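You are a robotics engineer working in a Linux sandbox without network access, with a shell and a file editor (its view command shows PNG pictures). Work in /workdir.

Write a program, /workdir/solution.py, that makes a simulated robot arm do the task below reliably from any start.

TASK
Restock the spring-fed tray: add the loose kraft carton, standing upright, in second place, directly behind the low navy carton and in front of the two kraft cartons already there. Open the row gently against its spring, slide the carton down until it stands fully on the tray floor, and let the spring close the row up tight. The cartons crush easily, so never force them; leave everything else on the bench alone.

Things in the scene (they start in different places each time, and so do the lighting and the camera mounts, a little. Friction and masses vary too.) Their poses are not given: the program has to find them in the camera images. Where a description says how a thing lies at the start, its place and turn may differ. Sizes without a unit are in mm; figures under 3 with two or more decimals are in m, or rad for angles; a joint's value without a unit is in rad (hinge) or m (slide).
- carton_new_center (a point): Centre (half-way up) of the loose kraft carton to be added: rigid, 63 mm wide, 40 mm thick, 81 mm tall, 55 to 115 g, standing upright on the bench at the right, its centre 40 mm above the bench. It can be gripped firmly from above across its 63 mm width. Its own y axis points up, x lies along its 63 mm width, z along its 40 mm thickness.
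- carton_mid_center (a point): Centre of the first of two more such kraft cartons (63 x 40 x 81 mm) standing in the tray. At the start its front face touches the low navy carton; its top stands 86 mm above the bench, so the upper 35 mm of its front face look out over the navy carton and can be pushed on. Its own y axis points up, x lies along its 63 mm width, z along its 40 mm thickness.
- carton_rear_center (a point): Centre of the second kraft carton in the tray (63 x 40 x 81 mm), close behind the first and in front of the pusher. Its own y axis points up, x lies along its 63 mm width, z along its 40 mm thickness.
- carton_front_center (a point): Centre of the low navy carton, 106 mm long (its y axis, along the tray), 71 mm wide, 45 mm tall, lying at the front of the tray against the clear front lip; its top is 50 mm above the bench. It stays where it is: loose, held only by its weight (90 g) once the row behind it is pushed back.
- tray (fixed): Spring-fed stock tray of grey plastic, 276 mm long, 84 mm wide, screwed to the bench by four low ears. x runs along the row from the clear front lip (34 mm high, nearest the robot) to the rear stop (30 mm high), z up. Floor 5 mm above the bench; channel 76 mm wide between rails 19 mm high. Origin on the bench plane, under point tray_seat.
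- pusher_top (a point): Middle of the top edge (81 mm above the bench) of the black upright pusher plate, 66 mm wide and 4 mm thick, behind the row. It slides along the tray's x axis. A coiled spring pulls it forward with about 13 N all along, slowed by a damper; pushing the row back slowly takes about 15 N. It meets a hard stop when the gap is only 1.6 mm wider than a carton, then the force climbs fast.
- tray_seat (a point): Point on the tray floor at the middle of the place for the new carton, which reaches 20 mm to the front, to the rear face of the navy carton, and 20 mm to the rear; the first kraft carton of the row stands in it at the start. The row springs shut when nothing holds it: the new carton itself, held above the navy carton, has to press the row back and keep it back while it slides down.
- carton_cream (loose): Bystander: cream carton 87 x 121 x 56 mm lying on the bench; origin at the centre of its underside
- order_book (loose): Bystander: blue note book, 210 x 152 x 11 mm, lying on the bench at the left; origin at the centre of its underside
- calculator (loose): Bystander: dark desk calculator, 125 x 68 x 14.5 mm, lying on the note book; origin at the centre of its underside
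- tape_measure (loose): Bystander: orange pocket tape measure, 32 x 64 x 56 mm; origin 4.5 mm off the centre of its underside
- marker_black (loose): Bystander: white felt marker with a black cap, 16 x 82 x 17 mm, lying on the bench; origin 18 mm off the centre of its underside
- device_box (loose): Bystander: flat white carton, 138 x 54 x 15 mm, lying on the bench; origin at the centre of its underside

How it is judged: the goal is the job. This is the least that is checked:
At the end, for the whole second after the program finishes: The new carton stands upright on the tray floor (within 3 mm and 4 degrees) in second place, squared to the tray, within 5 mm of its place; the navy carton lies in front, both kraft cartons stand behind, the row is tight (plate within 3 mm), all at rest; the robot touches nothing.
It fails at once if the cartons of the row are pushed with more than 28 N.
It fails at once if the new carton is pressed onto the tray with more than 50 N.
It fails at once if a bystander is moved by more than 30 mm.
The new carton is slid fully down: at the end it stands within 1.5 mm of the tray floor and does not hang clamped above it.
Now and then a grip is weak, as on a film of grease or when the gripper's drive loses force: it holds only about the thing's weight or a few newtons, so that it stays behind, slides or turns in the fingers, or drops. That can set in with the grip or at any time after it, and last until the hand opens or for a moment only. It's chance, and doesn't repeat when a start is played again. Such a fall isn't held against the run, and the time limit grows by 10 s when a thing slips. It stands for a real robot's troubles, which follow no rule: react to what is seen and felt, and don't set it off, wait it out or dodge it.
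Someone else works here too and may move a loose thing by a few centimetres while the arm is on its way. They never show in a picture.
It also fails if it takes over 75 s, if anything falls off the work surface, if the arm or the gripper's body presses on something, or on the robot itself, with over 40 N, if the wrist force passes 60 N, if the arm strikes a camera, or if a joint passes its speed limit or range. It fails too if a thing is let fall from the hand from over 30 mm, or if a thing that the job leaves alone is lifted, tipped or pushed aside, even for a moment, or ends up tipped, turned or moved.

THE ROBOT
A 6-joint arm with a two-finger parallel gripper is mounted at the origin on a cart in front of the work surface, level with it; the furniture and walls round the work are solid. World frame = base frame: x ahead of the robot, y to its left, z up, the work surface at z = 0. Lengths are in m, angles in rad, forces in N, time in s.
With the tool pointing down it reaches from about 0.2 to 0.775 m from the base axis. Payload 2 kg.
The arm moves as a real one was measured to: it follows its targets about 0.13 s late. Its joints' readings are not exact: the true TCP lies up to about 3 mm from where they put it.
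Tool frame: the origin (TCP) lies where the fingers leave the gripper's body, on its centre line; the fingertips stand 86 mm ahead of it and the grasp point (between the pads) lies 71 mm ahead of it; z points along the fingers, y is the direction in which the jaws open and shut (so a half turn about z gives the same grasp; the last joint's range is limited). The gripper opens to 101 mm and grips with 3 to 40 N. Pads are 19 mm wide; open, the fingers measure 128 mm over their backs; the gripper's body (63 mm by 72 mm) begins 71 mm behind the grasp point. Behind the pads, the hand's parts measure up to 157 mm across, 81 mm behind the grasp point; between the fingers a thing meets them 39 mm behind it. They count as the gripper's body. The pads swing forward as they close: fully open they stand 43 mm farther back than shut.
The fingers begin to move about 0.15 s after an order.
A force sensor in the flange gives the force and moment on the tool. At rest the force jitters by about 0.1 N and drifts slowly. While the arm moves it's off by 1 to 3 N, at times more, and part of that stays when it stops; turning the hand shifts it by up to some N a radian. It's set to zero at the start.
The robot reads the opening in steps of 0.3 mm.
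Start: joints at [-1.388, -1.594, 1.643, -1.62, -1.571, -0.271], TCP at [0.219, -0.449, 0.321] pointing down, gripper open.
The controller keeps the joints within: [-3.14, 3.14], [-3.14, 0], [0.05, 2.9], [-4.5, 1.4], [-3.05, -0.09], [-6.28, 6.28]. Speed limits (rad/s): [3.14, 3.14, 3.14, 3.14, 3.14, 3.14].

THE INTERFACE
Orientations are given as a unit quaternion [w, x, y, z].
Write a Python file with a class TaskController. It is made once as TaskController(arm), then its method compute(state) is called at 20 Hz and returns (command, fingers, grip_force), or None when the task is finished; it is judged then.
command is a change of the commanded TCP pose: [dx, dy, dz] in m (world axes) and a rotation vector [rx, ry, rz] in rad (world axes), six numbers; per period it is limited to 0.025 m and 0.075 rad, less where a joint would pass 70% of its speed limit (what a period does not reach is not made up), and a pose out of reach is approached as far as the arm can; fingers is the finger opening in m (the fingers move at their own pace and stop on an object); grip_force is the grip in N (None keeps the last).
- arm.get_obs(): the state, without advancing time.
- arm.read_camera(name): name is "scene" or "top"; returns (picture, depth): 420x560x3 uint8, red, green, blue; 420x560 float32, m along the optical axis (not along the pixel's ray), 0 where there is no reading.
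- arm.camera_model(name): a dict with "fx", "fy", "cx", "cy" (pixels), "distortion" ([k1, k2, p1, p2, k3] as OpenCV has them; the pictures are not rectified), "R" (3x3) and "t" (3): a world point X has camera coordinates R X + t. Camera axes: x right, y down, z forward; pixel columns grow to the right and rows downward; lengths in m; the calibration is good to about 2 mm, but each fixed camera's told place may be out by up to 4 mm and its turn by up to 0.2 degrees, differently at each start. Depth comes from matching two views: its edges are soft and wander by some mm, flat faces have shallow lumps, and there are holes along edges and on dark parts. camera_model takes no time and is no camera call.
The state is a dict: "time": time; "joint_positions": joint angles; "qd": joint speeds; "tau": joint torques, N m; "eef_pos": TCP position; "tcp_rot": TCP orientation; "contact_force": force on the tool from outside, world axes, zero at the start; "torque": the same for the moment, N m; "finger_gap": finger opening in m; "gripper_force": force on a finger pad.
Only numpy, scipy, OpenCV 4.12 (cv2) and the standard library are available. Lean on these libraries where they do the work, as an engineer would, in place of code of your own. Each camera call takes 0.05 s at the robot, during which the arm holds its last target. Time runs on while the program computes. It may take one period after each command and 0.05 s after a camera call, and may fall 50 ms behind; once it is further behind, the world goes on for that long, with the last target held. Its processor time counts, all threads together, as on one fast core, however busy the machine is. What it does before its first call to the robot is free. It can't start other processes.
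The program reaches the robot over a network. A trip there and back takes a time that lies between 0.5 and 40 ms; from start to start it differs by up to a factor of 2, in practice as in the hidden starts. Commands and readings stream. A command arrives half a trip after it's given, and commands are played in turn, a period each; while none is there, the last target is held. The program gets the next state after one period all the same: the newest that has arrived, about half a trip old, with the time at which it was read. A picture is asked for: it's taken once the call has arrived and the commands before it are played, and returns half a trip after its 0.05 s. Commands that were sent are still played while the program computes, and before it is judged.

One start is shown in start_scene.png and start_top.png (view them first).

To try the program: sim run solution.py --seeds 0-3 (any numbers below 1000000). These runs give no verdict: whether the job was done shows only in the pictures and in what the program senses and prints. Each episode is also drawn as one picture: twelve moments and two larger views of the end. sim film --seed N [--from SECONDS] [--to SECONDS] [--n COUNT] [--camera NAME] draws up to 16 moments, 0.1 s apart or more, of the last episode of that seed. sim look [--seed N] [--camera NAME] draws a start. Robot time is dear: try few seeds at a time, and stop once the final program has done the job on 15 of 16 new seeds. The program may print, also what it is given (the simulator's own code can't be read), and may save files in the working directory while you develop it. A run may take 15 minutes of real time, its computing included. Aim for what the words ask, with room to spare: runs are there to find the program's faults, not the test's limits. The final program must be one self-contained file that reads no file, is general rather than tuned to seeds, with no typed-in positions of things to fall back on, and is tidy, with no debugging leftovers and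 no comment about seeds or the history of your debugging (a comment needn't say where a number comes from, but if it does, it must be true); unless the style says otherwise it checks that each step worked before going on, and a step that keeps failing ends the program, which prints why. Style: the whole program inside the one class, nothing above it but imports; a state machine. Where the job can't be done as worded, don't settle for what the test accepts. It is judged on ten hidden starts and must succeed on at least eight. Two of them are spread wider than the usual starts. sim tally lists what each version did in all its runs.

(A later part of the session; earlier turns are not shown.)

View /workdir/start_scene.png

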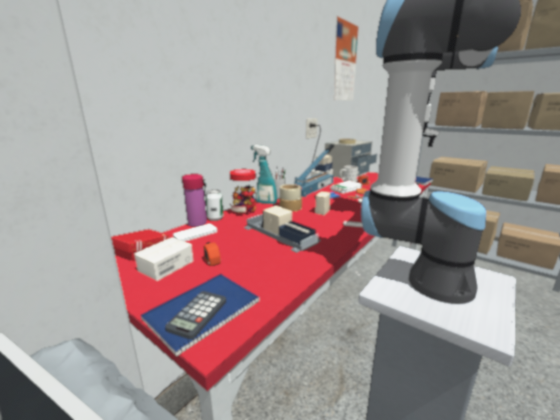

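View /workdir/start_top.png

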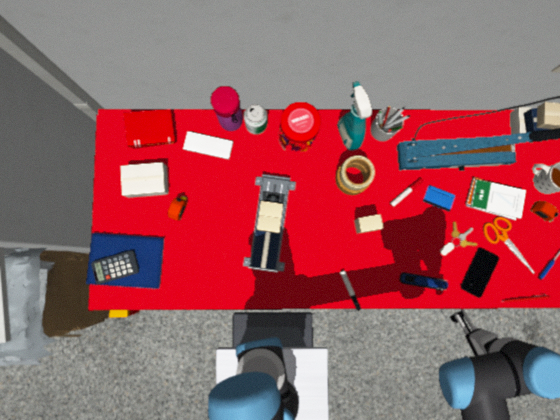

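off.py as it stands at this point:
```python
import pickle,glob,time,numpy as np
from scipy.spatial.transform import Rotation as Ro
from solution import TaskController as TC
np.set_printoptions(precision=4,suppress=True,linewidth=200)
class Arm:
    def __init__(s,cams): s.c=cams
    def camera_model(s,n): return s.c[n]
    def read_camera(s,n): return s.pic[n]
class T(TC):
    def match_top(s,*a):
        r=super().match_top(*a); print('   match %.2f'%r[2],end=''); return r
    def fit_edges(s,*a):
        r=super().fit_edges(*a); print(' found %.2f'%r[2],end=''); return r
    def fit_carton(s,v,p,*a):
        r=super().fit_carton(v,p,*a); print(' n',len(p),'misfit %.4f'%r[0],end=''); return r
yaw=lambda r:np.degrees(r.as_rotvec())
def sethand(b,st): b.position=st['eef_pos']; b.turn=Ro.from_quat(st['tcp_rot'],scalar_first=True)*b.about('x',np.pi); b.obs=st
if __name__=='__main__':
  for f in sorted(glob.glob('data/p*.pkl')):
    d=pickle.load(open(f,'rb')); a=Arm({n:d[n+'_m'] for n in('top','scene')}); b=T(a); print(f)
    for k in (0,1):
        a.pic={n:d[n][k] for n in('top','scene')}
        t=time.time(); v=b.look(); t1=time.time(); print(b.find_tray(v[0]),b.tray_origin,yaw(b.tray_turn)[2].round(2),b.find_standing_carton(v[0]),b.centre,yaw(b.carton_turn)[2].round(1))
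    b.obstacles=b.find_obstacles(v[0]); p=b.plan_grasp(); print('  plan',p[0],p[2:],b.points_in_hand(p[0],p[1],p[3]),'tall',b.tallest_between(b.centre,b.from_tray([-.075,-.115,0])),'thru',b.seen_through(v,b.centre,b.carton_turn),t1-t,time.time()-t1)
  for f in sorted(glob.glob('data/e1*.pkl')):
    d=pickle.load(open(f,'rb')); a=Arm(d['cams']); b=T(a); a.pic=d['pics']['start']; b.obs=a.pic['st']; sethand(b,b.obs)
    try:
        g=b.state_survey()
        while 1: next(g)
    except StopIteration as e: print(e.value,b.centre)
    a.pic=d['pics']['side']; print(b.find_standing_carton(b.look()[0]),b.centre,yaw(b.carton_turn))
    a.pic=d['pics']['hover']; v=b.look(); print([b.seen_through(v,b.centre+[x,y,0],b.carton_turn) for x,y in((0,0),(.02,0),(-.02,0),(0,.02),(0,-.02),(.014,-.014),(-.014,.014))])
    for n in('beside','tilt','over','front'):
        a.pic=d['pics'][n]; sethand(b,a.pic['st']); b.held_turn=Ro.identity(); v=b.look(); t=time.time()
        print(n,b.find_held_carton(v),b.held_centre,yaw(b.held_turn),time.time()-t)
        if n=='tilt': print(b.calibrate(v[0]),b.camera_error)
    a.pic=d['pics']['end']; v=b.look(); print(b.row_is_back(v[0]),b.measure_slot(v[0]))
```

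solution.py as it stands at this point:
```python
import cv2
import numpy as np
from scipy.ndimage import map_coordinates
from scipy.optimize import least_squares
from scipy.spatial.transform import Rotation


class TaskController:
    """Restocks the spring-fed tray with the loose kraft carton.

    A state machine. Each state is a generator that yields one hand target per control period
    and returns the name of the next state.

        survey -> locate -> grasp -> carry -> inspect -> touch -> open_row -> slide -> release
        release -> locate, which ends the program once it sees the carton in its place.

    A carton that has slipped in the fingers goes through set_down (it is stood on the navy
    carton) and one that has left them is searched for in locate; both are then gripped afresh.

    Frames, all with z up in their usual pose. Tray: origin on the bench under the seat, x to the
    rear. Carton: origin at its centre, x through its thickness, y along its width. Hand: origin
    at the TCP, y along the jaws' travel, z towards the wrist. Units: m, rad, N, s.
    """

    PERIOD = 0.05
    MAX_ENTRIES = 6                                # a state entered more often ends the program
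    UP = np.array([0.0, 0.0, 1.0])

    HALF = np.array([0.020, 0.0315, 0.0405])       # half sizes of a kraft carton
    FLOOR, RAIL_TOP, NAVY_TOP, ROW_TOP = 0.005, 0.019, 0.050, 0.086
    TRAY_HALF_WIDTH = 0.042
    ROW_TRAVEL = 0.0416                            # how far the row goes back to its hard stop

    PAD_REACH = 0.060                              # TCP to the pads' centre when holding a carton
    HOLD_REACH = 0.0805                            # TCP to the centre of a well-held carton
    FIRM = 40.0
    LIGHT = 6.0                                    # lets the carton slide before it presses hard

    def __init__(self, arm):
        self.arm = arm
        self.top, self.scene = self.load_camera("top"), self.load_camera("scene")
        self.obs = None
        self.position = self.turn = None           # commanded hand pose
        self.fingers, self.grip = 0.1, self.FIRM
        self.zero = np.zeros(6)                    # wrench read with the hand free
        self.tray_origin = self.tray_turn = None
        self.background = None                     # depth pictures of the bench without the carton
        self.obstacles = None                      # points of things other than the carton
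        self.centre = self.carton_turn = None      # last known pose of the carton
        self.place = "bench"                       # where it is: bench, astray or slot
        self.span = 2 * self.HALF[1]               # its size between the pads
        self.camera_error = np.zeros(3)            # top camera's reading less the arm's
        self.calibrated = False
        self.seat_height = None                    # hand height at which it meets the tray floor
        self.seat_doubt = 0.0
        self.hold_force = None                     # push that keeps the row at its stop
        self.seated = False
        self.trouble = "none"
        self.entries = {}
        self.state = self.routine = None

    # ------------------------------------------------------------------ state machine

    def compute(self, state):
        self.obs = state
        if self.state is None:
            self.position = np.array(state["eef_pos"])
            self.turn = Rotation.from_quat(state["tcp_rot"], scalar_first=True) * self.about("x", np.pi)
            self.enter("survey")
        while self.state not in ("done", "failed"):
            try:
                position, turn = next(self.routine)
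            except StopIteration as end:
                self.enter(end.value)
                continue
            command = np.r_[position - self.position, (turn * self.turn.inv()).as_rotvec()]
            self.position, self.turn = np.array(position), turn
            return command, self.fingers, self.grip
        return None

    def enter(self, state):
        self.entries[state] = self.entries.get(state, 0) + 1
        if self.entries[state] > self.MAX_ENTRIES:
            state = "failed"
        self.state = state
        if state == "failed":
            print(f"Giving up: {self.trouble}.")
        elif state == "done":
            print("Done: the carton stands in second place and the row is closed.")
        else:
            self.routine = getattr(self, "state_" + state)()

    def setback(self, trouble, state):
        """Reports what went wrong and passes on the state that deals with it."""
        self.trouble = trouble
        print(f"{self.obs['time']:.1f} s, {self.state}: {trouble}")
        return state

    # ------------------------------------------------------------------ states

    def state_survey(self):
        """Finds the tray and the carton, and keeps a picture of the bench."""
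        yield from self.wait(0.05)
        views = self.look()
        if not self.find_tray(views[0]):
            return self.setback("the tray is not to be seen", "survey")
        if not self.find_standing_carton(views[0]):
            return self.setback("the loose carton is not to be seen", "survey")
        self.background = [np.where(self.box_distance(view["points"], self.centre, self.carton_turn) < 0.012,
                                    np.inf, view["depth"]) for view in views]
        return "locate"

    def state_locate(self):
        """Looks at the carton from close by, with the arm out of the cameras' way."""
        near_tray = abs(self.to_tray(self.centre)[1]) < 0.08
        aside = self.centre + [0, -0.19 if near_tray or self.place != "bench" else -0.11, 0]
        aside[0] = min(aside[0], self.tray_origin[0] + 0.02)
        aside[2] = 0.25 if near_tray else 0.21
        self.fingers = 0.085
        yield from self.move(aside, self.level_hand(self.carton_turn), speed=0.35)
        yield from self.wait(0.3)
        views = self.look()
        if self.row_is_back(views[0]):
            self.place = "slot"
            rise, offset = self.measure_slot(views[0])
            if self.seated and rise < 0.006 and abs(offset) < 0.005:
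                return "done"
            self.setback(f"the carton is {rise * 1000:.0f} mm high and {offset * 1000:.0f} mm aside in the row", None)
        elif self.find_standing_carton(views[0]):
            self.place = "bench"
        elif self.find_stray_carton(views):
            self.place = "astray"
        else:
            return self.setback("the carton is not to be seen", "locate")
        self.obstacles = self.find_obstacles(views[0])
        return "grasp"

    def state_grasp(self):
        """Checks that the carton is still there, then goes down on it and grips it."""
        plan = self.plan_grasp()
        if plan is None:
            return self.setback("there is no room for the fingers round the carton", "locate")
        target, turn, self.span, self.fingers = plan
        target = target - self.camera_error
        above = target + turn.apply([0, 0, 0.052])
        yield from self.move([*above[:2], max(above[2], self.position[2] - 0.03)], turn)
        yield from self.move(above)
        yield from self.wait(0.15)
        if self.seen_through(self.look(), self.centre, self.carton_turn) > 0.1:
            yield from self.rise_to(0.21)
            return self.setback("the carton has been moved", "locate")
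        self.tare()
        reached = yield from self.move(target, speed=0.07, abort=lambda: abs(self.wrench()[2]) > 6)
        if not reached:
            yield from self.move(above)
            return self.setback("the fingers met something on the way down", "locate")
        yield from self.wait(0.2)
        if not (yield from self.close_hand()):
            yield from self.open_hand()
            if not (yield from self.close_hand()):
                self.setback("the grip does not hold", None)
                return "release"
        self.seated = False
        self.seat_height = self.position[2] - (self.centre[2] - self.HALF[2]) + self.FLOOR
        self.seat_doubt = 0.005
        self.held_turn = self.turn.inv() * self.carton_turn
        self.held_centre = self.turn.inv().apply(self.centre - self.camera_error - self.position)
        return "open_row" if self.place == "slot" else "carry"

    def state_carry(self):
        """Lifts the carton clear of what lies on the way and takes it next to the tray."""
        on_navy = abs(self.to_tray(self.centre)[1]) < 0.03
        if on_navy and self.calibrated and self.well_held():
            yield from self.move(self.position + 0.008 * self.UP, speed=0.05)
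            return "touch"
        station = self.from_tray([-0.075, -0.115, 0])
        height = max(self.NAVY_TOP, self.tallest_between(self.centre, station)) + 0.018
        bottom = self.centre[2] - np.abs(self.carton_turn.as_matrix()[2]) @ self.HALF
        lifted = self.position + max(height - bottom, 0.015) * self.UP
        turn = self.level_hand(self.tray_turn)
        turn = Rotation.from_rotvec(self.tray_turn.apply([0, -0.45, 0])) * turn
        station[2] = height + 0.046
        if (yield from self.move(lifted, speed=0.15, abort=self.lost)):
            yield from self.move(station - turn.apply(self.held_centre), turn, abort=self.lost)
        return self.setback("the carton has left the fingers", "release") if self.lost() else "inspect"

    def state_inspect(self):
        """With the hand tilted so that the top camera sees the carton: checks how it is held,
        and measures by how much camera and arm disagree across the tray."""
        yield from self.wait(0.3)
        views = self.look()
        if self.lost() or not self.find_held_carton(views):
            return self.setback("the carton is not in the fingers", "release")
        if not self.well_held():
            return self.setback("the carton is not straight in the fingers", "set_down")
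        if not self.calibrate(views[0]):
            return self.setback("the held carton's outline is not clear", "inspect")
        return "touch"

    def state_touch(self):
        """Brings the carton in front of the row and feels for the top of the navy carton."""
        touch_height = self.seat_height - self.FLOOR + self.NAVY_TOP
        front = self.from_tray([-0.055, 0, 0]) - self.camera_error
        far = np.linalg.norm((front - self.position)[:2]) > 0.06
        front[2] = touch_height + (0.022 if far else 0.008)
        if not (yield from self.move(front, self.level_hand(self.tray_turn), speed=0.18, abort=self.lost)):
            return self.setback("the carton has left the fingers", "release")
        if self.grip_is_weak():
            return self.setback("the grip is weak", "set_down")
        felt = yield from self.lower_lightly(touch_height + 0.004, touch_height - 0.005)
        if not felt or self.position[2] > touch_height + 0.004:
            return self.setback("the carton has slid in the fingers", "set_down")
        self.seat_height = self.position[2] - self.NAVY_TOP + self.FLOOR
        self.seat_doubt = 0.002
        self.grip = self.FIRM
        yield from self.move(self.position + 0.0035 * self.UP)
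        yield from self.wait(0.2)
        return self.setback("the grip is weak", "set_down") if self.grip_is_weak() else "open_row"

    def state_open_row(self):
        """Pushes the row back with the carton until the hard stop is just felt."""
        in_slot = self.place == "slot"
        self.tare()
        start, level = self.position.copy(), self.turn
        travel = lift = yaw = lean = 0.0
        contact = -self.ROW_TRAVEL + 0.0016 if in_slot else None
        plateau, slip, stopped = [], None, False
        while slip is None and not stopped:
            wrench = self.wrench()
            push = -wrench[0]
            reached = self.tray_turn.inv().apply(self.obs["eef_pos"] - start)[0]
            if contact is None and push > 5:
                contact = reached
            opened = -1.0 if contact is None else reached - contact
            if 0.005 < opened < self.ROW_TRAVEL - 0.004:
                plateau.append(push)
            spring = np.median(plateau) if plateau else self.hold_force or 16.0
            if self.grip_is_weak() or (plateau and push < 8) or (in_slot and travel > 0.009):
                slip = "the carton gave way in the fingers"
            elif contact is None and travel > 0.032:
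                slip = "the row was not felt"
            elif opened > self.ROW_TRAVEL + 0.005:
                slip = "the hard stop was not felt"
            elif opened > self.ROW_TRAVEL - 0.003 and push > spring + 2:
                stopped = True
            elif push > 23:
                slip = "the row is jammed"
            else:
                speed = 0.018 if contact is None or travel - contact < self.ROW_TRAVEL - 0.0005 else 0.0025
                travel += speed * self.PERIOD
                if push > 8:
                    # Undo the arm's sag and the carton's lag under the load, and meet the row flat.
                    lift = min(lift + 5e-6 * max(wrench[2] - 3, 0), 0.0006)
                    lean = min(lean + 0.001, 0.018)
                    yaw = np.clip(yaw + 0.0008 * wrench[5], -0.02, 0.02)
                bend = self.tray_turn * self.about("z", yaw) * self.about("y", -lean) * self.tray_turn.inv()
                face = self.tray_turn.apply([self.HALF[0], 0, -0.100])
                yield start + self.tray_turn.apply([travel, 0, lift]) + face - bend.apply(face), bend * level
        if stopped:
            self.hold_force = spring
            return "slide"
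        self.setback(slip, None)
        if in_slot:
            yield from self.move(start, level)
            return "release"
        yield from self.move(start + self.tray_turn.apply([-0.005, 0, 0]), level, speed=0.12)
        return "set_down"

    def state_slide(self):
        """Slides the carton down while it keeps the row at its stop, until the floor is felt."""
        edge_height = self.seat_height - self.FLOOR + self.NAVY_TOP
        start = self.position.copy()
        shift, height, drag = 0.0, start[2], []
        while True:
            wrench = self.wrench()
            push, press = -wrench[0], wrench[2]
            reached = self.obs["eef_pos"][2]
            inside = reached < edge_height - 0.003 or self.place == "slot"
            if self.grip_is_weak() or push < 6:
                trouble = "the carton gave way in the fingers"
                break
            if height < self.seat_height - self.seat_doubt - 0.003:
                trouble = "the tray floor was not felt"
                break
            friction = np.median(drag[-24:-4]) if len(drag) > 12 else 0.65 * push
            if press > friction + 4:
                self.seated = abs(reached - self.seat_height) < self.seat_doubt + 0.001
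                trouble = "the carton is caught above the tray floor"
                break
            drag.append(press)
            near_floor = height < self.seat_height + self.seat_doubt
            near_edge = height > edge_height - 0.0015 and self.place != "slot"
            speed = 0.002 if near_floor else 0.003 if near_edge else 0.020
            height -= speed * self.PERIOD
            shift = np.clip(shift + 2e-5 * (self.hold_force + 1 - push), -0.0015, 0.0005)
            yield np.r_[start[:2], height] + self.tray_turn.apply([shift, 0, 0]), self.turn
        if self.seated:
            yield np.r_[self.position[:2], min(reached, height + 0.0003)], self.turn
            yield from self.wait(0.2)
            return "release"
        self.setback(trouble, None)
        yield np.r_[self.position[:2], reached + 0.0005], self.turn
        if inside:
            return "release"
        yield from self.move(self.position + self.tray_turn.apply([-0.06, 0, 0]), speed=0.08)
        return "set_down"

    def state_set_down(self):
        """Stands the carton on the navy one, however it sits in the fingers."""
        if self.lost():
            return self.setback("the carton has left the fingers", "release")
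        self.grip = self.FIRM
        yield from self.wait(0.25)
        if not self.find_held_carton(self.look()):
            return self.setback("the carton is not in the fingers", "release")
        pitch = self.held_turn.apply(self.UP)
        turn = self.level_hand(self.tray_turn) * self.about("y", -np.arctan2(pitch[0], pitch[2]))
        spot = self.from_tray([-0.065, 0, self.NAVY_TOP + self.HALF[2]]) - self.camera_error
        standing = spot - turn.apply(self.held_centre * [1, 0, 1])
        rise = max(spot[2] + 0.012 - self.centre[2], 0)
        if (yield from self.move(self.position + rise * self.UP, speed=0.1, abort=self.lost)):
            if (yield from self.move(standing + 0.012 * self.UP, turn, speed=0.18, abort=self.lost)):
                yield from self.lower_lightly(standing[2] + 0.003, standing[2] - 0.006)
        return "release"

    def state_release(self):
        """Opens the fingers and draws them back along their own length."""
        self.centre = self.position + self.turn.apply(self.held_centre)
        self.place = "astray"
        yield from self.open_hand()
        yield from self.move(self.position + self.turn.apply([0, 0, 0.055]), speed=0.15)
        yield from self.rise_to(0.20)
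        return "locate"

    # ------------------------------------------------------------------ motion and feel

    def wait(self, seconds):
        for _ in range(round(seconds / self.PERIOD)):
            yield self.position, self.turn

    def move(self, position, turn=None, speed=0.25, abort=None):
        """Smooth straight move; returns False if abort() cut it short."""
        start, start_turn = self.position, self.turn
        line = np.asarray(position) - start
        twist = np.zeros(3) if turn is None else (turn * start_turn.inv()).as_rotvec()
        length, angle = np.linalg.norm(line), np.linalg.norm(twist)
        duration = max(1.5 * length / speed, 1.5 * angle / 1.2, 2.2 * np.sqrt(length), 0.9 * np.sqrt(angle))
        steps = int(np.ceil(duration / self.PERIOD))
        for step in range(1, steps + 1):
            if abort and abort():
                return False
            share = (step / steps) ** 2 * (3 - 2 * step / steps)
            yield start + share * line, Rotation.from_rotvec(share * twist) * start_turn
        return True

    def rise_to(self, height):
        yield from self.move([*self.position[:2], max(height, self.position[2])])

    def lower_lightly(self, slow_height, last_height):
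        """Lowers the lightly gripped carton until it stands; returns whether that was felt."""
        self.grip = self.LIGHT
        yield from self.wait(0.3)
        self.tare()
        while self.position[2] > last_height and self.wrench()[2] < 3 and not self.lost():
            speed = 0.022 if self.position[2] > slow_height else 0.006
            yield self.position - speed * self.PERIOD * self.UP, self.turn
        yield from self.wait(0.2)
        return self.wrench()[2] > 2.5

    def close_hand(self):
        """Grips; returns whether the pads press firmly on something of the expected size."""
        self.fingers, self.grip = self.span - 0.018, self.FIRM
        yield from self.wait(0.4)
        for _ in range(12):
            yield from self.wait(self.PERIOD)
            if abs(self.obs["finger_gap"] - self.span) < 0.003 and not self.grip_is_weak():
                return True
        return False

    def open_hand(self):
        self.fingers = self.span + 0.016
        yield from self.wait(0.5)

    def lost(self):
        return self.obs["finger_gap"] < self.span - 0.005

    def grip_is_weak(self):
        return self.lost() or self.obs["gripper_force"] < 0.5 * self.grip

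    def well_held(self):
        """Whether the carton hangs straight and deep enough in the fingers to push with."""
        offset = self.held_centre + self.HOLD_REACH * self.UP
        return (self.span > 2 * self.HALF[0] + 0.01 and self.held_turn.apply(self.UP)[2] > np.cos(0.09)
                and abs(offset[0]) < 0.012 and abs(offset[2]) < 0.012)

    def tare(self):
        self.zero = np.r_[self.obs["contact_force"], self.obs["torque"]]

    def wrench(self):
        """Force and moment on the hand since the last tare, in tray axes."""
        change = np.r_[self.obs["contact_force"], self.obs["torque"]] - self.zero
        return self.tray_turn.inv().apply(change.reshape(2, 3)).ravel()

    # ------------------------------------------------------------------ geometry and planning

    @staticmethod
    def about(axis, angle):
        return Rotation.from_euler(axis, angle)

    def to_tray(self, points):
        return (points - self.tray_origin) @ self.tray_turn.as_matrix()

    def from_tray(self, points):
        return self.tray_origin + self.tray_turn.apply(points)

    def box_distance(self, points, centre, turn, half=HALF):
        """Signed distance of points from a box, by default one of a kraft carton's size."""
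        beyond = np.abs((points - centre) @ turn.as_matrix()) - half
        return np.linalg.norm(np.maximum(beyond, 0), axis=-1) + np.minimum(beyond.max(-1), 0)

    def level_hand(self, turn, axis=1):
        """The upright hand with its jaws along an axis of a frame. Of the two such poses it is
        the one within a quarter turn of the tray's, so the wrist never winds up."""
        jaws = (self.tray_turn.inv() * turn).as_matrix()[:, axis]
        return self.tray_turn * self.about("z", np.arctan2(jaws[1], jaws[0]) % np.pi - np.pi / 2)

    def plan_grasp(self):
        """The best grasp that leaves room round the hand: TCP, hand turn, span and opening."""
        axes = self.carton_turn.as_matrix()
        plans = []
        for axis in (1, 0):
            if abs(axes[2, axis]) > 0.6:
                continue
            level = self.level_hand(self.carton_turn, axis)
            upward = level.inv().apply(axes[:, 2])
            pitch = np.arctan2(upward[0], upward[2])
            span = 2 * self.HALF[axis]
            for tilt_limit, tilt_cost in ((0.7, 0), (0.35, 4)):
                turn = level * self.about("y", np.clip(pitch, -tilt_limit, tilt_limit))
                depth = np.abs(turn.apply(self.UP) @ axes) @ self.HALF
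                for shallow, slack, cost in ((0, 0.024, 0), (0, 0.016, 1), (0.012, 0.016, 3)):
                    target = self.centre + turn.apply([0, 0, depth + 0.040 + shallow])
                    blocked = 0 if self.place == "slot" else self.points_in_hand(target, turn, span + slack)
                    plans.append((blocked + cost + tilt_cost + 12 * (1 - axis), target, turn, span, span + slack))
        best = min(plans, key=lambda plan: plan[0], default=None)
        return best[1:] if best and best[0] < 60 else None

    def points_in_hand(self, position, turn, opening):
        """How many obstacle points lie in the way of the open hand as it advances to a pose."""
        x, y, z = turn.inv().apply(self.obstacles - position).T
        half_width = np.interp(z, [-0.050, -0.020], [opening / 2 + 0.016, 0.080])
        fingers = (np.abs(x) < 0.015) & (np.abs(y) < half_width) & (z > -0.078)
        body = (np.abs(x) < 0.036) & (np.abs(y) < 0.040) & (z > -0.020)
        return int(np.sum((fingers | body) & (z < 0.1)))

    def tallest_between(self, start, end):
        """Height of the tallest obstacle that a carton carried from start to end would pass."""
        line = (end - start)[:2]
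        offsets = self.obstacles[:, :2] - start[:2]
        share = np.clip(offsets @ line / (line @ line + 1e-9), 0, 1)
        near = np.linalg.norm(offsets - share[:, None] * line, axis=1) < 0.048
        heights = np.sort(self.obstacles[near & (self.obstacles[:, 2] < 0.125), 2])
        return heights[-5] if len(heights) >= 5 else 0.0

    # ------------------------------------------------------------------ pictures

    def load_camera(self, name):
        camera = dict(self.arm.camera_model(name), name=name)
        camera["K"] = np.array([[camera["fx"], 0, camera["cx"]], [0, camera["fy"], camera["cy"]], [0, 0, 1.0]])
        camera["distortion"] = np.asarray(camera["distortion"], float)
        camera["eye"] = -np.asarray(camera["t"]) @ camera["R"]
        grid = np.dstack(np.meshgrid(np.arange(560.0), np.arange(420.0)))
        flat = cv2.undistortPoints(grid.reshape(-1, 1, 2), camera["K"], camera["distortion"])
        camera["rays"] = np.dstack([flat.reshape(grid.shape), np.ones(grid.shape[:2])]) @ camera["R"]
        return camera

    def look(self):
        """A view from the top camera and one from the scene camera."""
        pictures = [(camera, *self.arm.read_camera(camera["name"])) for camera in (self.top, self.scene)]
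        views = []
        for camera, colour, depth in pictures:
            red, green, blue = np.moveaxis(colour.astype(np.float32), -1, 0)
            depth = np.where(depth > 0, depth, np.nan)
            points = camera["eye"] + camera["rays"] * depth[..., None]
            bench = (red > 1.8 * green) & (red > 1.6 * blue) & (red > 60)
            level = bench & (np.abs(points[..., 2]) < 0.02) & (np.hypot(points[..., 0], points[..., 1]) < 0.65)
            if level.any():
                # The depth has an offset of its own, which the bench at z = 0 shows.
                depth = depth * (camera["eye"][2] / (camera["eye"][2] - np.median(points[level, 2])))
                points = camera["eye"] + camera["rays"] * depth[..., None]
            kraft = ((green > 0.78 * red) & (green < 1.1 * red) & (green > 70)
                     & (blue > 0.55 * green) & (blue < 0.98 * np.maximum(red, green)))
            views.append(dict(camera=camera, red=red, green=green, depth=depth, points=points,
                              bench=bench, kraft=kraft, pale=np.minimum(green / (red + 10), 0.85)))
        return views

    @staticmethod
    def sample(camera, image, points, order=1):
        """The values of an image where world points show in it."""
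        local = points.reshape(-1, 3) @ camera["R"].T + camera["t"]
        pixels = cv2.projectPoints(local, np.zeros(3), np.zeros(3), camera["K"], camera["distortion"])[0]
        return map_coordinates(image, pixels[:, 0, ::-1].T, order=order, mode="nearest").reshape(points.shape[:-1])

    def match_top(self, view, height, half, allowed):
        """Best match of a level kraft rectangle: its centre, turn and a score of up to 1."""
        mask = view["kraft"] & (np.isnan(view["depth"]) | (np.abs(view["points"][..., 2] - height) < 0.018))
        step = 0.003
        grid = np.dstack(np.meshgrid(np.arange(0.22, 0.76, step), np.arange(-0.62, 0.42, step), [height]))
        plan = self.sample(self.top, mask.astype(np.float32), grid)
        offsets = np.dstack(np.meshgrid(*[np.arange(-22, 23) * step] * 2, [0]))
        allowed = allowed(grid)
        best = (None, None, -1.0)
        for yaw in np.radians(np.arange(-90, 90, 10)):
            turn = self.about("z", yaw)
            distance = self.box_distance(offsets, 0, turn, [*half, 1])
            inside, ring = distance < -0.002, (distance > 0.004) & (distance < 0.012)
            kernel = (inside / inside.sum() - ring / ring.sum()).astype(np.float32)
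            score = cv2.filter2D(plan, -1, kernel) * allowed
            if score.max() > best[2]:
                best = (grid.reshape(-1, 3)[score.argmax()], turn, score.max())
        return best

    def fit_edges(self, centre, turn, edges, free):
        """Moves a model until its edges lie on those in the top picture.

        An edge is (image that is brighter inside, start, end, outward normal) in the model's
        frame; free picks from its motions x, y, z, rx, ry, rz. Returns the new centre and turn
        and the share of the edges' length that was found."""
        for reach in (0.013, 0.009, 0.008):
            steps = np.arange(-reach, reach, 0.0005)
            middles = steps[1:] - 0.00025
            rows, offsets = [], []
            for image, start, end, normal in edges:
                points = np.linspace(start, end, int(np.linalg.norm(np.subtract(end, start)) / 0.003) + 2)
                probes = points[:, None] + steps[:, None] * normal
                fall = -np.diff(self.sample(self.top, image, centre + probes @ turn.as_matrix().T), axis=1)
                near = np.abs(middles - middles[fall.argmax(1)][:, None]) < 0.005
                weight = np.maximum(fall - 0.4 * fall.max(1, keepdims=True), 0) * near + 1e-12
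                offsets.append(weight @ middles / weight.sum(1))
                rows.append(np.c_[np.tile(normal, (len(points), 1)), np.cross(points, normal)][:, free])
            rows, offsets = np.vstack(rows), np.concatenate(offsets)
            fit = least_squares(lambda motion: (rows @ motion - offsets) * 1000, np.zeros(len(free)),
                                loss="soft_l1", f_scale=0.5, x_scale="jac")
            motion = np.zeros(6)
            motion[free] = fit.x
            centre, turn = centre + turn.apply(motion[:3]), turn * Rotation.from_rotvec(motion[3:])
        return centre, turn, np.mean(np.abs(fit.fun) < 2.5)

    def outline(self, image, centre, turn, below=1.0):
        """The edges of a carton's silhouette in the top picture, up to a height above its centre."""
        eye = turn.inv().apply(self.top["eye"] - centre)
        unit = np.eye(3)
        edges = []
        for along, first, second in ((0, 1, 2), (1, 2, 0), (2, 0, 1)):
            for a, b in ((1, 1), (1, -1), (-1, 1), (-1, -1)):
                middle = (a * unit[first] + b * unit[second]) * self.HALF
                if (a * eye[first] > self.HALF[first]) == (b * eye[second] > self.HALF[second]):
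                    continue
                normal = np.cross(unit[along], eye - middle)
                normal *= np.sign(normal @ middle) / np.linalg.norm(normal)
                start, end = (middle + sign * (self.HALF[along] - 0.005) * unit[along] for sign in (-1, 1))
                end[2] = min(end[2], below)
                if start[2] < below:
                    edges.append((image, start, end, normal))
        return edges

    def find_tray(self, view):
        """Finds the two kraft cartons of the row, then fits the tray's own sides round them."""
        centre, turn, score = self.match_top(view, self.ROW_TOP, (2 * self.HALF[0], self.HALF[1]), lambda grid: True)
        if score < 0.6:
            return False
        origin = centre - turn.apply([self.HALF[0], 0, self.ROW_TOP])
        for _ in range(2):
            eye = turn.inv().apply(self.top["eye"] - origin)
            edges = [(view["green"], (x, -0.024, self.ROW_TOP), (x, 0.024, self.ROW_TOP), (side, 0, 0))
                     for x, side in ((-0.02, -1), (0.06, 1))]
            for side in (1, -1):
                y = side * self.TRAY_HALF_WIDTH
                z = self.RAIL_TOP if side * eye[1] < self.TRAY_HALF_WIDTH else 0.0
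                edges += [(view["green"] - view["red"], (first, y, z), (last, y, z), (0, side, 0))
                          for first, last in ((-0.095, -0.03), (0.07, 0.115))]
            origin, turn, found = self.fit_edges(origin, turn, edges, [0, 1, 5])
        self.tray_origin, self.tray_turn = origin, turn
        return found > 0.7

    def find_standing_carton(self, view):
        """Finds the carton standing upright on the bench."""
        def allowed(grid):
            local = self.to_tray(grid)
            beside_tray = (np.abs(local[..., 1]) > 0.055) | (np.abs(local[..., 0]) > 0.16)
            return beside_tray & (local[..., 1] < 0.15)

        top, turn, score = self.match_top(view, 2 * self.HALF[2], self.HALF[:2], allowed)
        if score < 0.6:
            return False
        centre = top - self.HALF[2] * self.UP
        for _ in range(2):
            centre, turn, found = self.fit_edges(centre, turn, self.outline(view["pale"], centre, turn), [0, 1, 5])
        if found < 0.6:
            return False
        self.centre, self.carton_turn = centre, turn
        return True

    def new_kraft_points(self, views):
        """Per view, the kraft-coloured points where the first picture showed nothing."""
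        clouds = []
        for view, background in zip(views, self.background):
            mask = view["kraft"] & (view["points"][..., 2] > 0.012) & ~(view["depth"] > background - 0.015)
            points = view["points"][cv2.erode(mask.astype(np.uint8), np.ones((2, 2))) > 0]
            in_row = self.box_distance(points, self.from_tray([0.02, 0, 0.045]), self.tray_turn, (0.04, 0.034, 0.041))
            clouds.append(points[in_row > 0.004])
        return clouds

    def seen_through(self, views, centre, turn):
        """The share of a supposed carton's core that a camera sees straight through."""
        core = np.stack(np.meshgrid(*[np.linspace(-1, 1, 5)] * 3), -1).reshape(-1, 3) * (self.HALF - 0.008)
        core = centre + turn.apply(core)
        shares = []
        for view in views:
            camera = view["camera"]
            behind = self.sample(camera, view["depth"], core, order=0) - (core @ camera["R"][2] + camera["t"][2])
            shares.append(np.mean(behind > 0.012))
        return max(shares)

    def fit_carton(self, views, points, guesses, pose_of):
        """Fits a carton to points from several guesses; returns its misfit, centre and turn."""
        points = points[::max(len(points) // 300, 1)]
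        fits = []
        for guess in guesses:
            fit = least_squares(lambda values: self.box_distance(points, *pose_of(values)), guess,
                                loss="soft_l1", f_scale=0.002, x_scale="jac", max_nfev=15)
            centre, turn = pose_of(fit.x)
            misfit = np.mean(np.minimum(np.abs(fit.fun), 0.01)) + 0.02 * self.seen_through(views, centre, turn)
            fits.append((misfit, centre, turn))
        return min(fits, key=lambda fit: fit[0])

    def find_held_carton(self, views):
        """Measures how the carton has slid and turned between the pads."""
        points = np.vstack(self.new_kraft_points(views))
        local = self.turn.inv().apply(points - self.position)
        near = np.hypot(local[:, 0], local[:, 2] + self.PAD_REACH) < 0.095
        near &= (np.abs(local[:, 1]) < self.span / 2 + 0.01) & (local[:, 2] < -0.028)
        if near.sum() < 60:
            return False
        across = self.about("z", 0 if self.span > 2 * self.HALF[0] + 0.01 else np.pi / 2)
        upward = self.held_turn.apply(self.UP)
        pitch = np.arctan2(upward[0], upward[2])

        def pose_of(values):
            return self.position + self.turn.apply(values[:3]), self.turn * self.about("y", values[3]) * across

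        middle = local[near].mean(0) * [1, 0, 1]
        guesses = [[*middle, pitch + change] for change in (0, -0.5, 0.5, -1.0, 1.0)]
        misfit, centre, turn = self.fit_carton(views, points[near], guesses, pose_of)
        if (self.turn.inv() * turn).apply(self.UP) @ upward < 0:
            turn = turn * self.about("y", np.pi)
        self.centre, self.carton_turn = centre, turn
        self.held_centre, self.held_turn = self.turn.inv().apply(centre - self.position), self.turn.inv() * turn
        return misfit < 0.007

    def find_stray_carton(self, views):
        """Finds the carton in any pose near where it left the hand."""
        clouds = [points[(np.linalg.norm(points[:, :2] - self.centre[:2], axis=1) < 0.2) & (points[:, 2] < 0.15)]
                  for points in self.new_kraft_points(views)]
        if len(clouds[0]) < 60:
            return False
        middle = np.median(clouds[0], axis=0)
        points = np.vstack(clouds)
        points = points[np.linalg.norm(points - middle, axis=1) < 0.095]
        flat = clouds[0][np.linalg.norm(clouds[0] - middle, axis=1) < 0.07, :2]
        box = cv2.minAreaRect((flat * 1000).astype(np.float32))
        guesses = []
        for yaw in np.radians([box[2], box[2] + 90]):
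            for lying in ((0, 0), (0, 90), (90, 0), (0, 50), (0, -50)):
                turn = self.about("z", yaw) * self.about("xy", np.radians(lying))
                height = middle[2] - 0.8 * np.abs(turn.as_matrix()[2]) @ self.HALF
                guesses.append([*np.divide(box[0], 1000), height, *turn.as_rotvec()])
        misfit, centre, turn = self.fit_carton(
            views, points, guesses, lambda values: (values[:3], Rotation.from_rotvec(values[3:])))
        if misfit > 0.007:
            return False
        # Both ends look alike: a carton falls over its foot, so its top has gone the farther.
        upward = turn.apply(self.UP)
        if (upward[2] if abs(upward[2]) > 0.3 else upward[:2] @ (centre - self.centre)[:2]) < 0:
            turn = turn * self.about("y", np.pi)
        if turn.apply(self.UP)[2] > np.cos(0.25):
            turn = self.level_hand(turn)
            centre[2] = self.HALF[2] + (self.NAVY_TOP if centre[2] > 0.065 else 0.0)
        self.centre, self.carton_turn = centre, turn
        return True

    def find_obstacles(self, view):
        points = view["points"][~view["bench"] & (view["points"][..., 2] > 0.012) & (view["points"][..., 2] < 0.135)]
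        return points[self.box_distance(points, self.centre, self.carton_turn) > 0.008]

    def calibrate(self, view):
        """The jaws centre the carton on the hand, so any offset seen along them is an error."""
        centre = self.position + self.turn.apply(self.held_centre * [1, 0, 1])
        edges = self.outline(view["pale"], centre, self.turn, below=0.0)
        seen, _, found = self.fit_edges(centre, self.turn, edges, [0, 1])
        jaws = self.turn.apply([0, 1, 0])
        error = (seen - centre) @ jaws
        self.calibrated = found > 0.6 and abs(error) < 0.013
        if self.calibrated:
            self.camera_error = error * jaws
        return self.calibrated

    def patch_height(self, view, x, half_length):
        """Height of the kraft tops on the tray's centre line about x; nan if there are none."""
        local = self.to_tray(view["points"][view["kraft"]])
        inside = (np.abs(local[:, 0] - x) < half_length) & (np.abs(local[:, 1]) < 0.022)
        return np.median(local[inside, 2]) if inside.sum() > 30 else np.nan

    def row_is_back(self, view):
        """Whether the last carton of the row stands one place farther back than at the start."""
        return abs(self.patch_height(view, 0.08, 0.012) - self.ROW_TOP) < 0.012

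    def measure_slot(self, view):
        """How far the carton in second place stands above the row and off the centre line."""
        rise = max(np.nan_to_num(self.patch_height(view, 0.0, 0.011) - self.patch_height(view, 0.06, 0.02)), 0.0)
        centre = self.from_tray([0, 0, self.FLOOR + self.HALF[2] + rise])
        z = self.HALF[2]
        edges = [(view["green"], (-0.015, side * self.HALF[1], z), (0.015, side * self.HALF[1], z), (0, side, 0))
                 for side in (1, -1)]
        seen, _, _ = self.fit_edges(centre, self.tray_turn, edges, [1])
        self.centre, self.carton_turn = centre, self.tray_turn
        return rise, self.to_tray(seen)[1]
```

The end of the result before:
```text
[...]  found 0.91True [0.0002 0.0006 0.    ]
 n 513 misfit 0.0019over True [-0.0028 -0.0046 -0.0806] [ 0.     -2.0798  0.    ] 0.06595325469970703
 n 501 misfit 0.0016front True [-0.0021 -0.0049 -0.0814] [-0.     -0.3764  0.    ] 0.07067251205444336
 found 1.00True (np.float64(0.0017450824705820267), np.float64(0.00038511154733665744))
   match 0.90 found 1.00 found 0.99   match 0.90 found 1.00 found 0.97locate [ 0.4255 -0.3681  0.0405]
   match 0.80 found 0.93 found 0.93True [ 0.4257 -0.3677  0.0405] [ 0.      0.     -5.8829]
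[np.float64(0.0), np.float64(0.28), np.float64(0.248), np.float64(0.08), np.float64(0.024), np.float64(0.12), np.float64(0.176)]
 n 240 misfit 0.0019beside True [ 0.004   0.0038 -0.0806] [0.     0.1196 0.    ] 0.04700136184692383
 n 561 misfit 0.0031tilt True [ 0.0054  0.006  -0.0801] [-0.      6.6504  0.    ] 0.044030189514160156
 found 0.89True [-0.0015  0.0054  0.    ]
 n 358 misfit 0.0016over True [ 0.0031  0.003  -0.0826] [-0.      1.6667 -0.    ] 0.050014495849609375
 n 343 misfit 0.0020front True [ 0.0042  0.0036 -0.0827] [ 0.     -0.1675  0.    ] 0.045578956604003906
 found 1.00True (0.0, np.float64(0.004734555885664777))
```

```bash
cd /workdir; cat > ed.py <<'E'
def sub(pairs,f='solution.py'):
    s=open(f).read()
    for a,b in pairs:
        assert s.count(a)==1,(s.count(a),a)
        s=s.replace(a,b)
    open(f,'w').write(s)
E
cat > e.py <<'E'
from ed import sub
sub([
('''        self.obstacles = None                      # points of things other than the carton
''','''        self.obstacles = None                      # points of things other than the carton
        self.views = None                          # the pictures in which it was last located
'''),
('''        self.camera_error = np.zeros(3) ''','''        self.held_centre = self.held_turn = None   # its pose in the hand
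        self.camera_error = np.zeros(3) '''),
('''        self.hold_force = None                     # push that keeps the row at its stop
''','''        self.hold_force = 16.0                     # push that keeps the row back, until measured
        self.friction = 0.85                       # between cartons, on the high side until measured
'''),
('''                                    np.inf, view["depth"]) for view in views]
''','''                                    np.inf, view["depth"]) for view in views]
        self.obstacles = self.find_obstacles(views[0])
'''),
('''        views = self.look()
        if self.row_is_back''','''        views = self.views = self.look()
        if self.row_is_back'''),
('''        self.obstacles = self.find_obstacles(views[0])
        return "grasp"''','''        return "grasp"'''),
('''max(above[2], self.position[2] - 0.03)], turn)''','''max(above[2], 0.173)], turn)'''),
('''        if self.seen_through(self.look(), self.centre, self.carton_turn) > 0.1:''','''        if self.has_moved(self.look()):'''),
('''        front = self.from_tray([-0.055, 0, 0]) - self.camera_error''','''        front = self.from_tray([-0.052 - self.held_centre[0], 0, 0]) - self.camera_error'''),
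('''else self.hold_force or 16.0''','''else self.hold_force'''),
(''' or (in_slot and travel > 0.009):''',''':'''),
('''travel > 0.032:''','''reached > 0.019:'''),
('''        yield from self.move(start + self.tray_turn.apply([-0.005, 0, 0]), level, speed=0.12)''','''        yield from self.move(start + self.tray_turn.apply([-0.008, 0, lift]), level, speed=0.12)'''),
('''        shift, height, drag = 0.0, start[2], []''','''        shift, height, ratios = 0.0, start[2], []'''),
('''            inside = reached < edge_height - 0.003 or self.place == "slot"
            if self.grip_is_weak() or push < 6:
''','''            inside = reached < edge_height - 0.002 or self.place == "slot"
            if self.grip_is_weak() or push < 6:
                inside = inside or reached < edge_height + 0.0005
'''),
('''            friction = np.median(drag[-24:-4]) if len(drag) > 12 else 0.65 * push
            if press > friction + 4:''','''            if press > self.friction * min(push, self.hold_force + 2) + 3.5:'''),
('''            drag.append(press)
            near_floor = height < self.seat_height + self.seat_doubt
            near_edge = height > edge_height - 0.0015 and self.place != "slot"
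            speed = 0.002 if near_floor else 0.003 if near_edge else 0.020
''','''            near_floor = height < self.seat_height + self.seat_doubt
            if start[2] - reached > 0.0008 and not near_floor and (inside or reached > edge_height + 0.001):
                ratios.append(press / push)
                self.friction = np.median(ratios[-10:])
            speed = 0.002 if near_floor else 0.020 if inside else 0.003
'''),
('''rise = max(spot[2] + 0.012 - self.centre[2], 0)''','''rise = max(spot[2] + 0.018 - self.centre[2], 0)'''),
('''standing + 0.012 * self.UP''','''standing + 0.018 * self.UP'''),
('''np.cos(0.09)
                and abs(offset[0]) < 0.012''','''np.cos(0.12)
                and abs(offset[0]) < 0.016'''),
('''        """The upright hand with its jaws along an axis of a frame. Of the two such poses it is
        the one within a quarter turn of the tray's, so the wrist never winds up."""
        jaws = (self.tray_turn.inv() * turn).as_matrix()[:, axis]
        return self.tray_turn * self.about("z", np.arctan2(jaws[1], jaws[0]) % np.pi - np.pi / 2)
''','''        """The upright hand with its jaws along an axis of a frame. Of the two such poses it is
        the one with the least turning from here and on to the tray."""
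        def heading(frame, column):
            jaws = (self.tray_turn.inv() * frame).as_matrix()[:, column]
            return np.arctan2(-jaws[0], jaws[1])

        now, yaw = heading(self.turn, 1), heading(turn, axis) % np.pi
        return self.tray_turn * self.about("z", min(yaw, yaw - np.pi, key=lambda way: abs(way - now) + abs(way)))
'''),
('''    def fit_carton(self''','''    def has_moved(self, views):
        """Whether bench now shows where the carton was located, or carton where there was bench."""
        changed = 0
        for before, now in zip(self.views, views):
            for first, second, reach in ((before, now, 0.012), (now, before, 0.04)):
                points = first["points"][first["kraft"] & second["bench"]]
                near = self.box_distance(points, self.centre, self.carton_turn) < reach
                changed += np.sum(near & (points[:, 2] < self.centre[2] + 0.05))
        return changed > 12

    def fit_carton(self'''),
('''        points = np.vstack(self.new_kraft_points(views))
        local''','''        points = self.new_kraft_points(views)[1]
        local'''),
('''        """Measures how the carton has slid and turned between the pads."""''','''        """Measures from the side how the carton has slid and turned between the pads."""'''),
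('''        centre = self.position + self.turn.apply(self.held_centre * [1, 0, 1])
        edges''','''        centre = self.position + self.turn.apply([self.held_centre[0], 0, -self.HOLD_REACH])
        edges'''),
('''            self.camera_error = error * jaws
''','''            self.camera_error = error * jaws
            self.held_centre[0] = self.turn.inv().apply(seen - self.position)[0]
'''),
])
E
python3 e.py
sed -i 's/^    a.pic=d\[.pics.\]\[.side.\]; print(b.find_standing_carton(b.look()\[0\])/    a.pic=d["pics"]["side"]; b.views=b.look(); print(b.find_standing_carton(b.views[0])/; s/print(\[b.seen_through.*$/print(b.has_moved(v))/; s/b=T(a); print(f)/b=T(a); print(f); sethand(b,d["st"])/; s/print(b.calibrate(v\[0\]),b.camera_error)/print(b.calibrate(v[0]),b.camera_error,b.held_centre)/' off.py; python3 off.py | tail -24
cat > dev.py <<'E'
import sys; sys.path.insert(0,'/workdir')
import numpy as np, pickle, json, os
import solution
np.set_printoptions(precision=1,suppress=True,linewidth=200)
class Spy:
    def __init__(s,arm,o): s.a=arm; s.o=o
    def camera_model(s,n): return s.a.camera_model(n)
    def get_obs(s): return s.a.get_obs()
    def read_camera(s,n):
        r=s.a.read_camera(n); o=s.o
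        if n=='top': o.pics.append(dict(st=o.obs,state=o.state,centre=None if o.centre is None else o.centre.copy(),held=(o.held_centre,o.held_turn),span=o.span))
        o.pics[-1][n]=r; return r
class TaskController(solution.TaskController):
    def __init__(s,arm):
        s.pics=[]; s.log=[]; s.trace=[]
        super().__init__(Spy(arm,s)); s.key='%d'%(abs(s.top['t'][0])*1e6)
        cfg=json.load(open('/workdir/faults.json')) if os.path.exists('/workdir/faults.json') else {}
        s.fault=cfg.get(s.key); s.t0=None; s.was=False
        print('key',s.key,s.fault)
    def enter(s,n):
        s.trace.append('%s@%.1f'%(n,s.obs['time']))
        if s.fault and n==s.fault['state'] and s.t0 is None: s.t0=s.obs['time']+s.fault['after']
        if n in('touch','set_down') : s.trace.append('[held %s %s err %s]'%(s.held_centre*1e3,np.degrees(s.held_turn.as_rotvec()),s.camera_error*1e3))
        if n=='open_row': s.trace.append('[seat %.1f]'%(s.seat_height*1e3))
        if n=='release': s.trace.append('[z %.1f hold %.1f mu %.2f seated %s]'%(s.obs['eef_pos'][2]*1e3,s.hold_force,s.friction,s.seated))
        if n=='grasp': s.trace.append('[%s %s %s]'%(s.place,s.centre*1e3,np.degrees(s.carton_turn.as_euler('ZYX'))))
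        super().enter(n)
    def measure_slot(s,v):
        r=super().measure_slot(v); s.trace.append('[slot rise %.1f off %.1f]'%(r[0]*1e3,r[1]*1e3)); return r
    def compute(s,st):
        f=s.fault; on=bool(f) and s.t0 is not None and s.t0<=st['time']<s.t0+f['dur']
        if on and s.fingers>s.span: s.fault=None; on=False
        raw=st
        if f and s.t0 is not None and s.t0<=st['time']<s.t0+f['dur']+.4 and f.get('hide',1) and s.fingers<s.span: st=dict(st,gripper_force=s.grip)
        r=super().compute(st)
        s.log.append(dict(raw,cmd=s.position.copy(),tag=s.state,w=s.wrench() if s.tray_turn is not None else np.zeros(6),grip=s.grip))
        if r is None:
            print(' '.join(s.trace))
            for t in('touch','open_row','slide'):
                w=np.array([l['w'] for l in s.log if l['tag']==t])
                if len(w) and t!='touch': print(t,'max push %.1f press %.1f'%(-w[:,0].min(),w[:,2].max()),end='; ')
            print()
            pickle.dump(dict(log=s.log,pics=s.pics,tray=np.r_[s.tray_origin[:2],s.tray_turn.as_rotvec()[2]],cams={n:s.arm.camera_model(n) for n in('top','scene')}),open('/workdir/data/d_%s.pkl'%s.key,'wb'))
            return None
        if on: r=(r[0],s.span+.004,r[2]) if f['kind']=='drop' else (r[0],r[1],3.0)
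        return r
E
sim run dev.py --seeds 0-3
```

```text
   match 0.92 found 1.00 found 1.00   match 0.96 found 0.99 found 0.99True [ 0.5012 -0.0065  0.    ] -4.21 True [ 0.4898 -0.3596  0.0405] -11.4
  plan [ 0.4898 -0.3596  0.121 ] (np.float64(0.063), np.float64(0.087)) 0 tall 0.016879167777601012 thru 0.008 0.03087759017944336 0.2543349266052246
data/p7_24530.pkl
   match 0.93 found 1.00 found 1.00   match 0.91 found 0.96 found 0.97True [0.4995 0.0538 0.    ] -9.32 True [ 0.5428 -0.2278  0.0405] 49.9
   match 0.89 found 1.00 found 1.00   match 0.93 found 0.98 found 0.98True [0.4995 0.0538 0.    ] -9.33 True [ 0.5428 -0.2278  0.0405] 49.9
  plan [ 0.5428 -0.2278  0.121 ] (np.float64(0.063), np.float64(0.087)) 3 tall 0.0 thru 0.0 0.03277325630187988 0.2604024410247803
   match 0.88 found 1.00 found 1.00   match 0.89 found 1.00 found 1.00locate [ 0.4879 -0.3902  0.0405]
   match 0.85 found 1.00 found 1.00True [ 0.4879 -0.3903  0.0405] [ 0.      0.     61.7348]
False
 n 415 misfit 0.0018beside True [-0.0044 -0.0056 -0.0807] [ 0.      0.5274 -0.    ] 0.03883624076843262
 n 349 misfit 0.0019tilt True [-0.0034 -0.0047 -0.0799] [ 0.    -1.208 -0.   ] 0.03588247299194336
 found 0.89True [0.0002 0.0006 0.    ] [ 0.0036 -0.0047 -0.0799]
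 n 510 misfit 0.0019over True [-0.0029 -0.0046 -0.0806] [ 0.     -2.1328  0.    ] 0.04732990264892578
 n 501 misfit 0.0016front True [-0.0021 -0.0049 -0.0814] [-0.     -0.3764  0.    ] 0.054351806640625
 found 1.00True (np.float64(0.0017450824705820267), np.float64(0.00038511154733665744))
   match 0.90 found 1.00 found 0.99   match 0.90 found 1.00 found 0.97locate [ 0.4255 -0.3681  0.0405]
   match 0.80 found 0.93 found 0.93True [ 0.4257 -0.3677  0.0405] [ 0.      0.     -5.8829]
False
 n 240 misfit 0.0019beside True [ 0.004   0.0038 -0.0806] [0.     0.1196 0.    ] 0.03672909736633301
 n 138 misfit 0.0022tilt True [ 0.0067  0.0062 -0.0728] [-0.     5.949 -0.   ] 0.036176443099975586
 found 0.89True [-0.0015  0.0054  0.    ] [ 0.0031  0.0062 -0.0728]
 n 357 misfit 0.0016over True [ 0.003   0.0031 -0.0825] [0.     1.8834 0.    ] 0.05592799186706543
 n 335 misfit 0.0018front True [ 0.0039  0.0036 -0.083 ] [ 0.    -1.284  0.   ] 0.06652712821960449
 found 1.00True (0.0, np.float64(0.004734555885664777))
seed 0: stopped at 75.00 s: out of time (75.0 s, 0.91 s of it while the program computed)
  peaks (forces smoothed over 0.04 s; joint_speed as a share of its limit): {'wrist_N': 26.6, 'joint_speed': 0.48}
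  printed:
    key 1731 None
    16.8 s, slide: the carton is caught above the tray floor
    32.9 s, slide: the carton is caught above the tray floor
    49.0 s, slide: the carton is caught above the tray floor
    66.2 s, slide: the carton is caught above the tray floor
seed 1: stopped at 85.00 s: out of time (85.0 s, 0.92 s of it while the program computed)
  peaks (forces smoothed over 0.04 s; joint_speed as a share of its limit): {'wrist_N': 25.13, 'joint_speed': 0.25}
  printed:
    key 6390 None
    15.8 s, slide: the carton is caught above the tray floor
    32.5 s, slide: the carton is caught above the tray floor
    43.3 s, touch: the grip is weak
    58.0 s, slide: the carton is caught above the tray floor
    75.3 s, slide: the carton is caught above the tray floor
seed 2: stopped at 95.01 s: out of time (95.01 s, 0.84 s of it while the program computed)
  peaks (forces smoothed over 0.04 s; joint_speed as a share of its limit): {'wrist_N': 26.14, 'joint_speed': 0.25}; upsets: ['carton_new was moved 19 mm at 1.7 s']
  printed:
    key 6728 None
    17.4 s, slide: the carton is caught above the tray floor
    34.1 s, slide: the carton is caught above the tray floor
    45.0 s, touch: the grip is weak
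    58.8 s, slide: the carton is caught above the tray floor
    75.3 s, slide: the carton is caught above the tray floor
    92.0 s, slide: the carton is caught above the tray floor
seed 3: ran (24.5 s, 0.29 s of it while the program computed)
  peaks (forces smoothed over 0.04 s; joint_speed as a share of its limit): {'wrist_N': 29.49, 'joint_speed': 0.48}; upsets: ['carton_new was moved 25 mm at 1.0 s']
  printed:
    key 774 None
    Done: the carton stands in second place and the row is closed.
    survey@0.0 locate@0.0 grasp@1.9 [bench [ 500.3 -235.7   40.5] [-70.8   0.    0. ]] carry@5.1 inspect@7.5 touch@7.8 [held [ -4.7  -2.4 -80.5] [ 0.  -5.6  0. ] err [ 0.2 -3.3 -0. ]] open_row@11.4 [seat 125.7] slide@15.7 release@20.4 [z 126.5 hold 15.8 mu 0.74 seated True] locate@21.8 [slot rise 0.0 off -2.6] done@23.1
    open_row max push 18.0 press 13.7; slide max push 23.3 press 22.2; 
seed 0 drawn, picture: /workdir/pics/film_14_0.png
seed 1 drawn, picture: /workdir/pics/film_14_1.png
seed 2 drawn, picture: /workdir/pics/film_14_2.png
seed 3 drawn, picture: /workdir/pics/film_14_3.png
4 run
```

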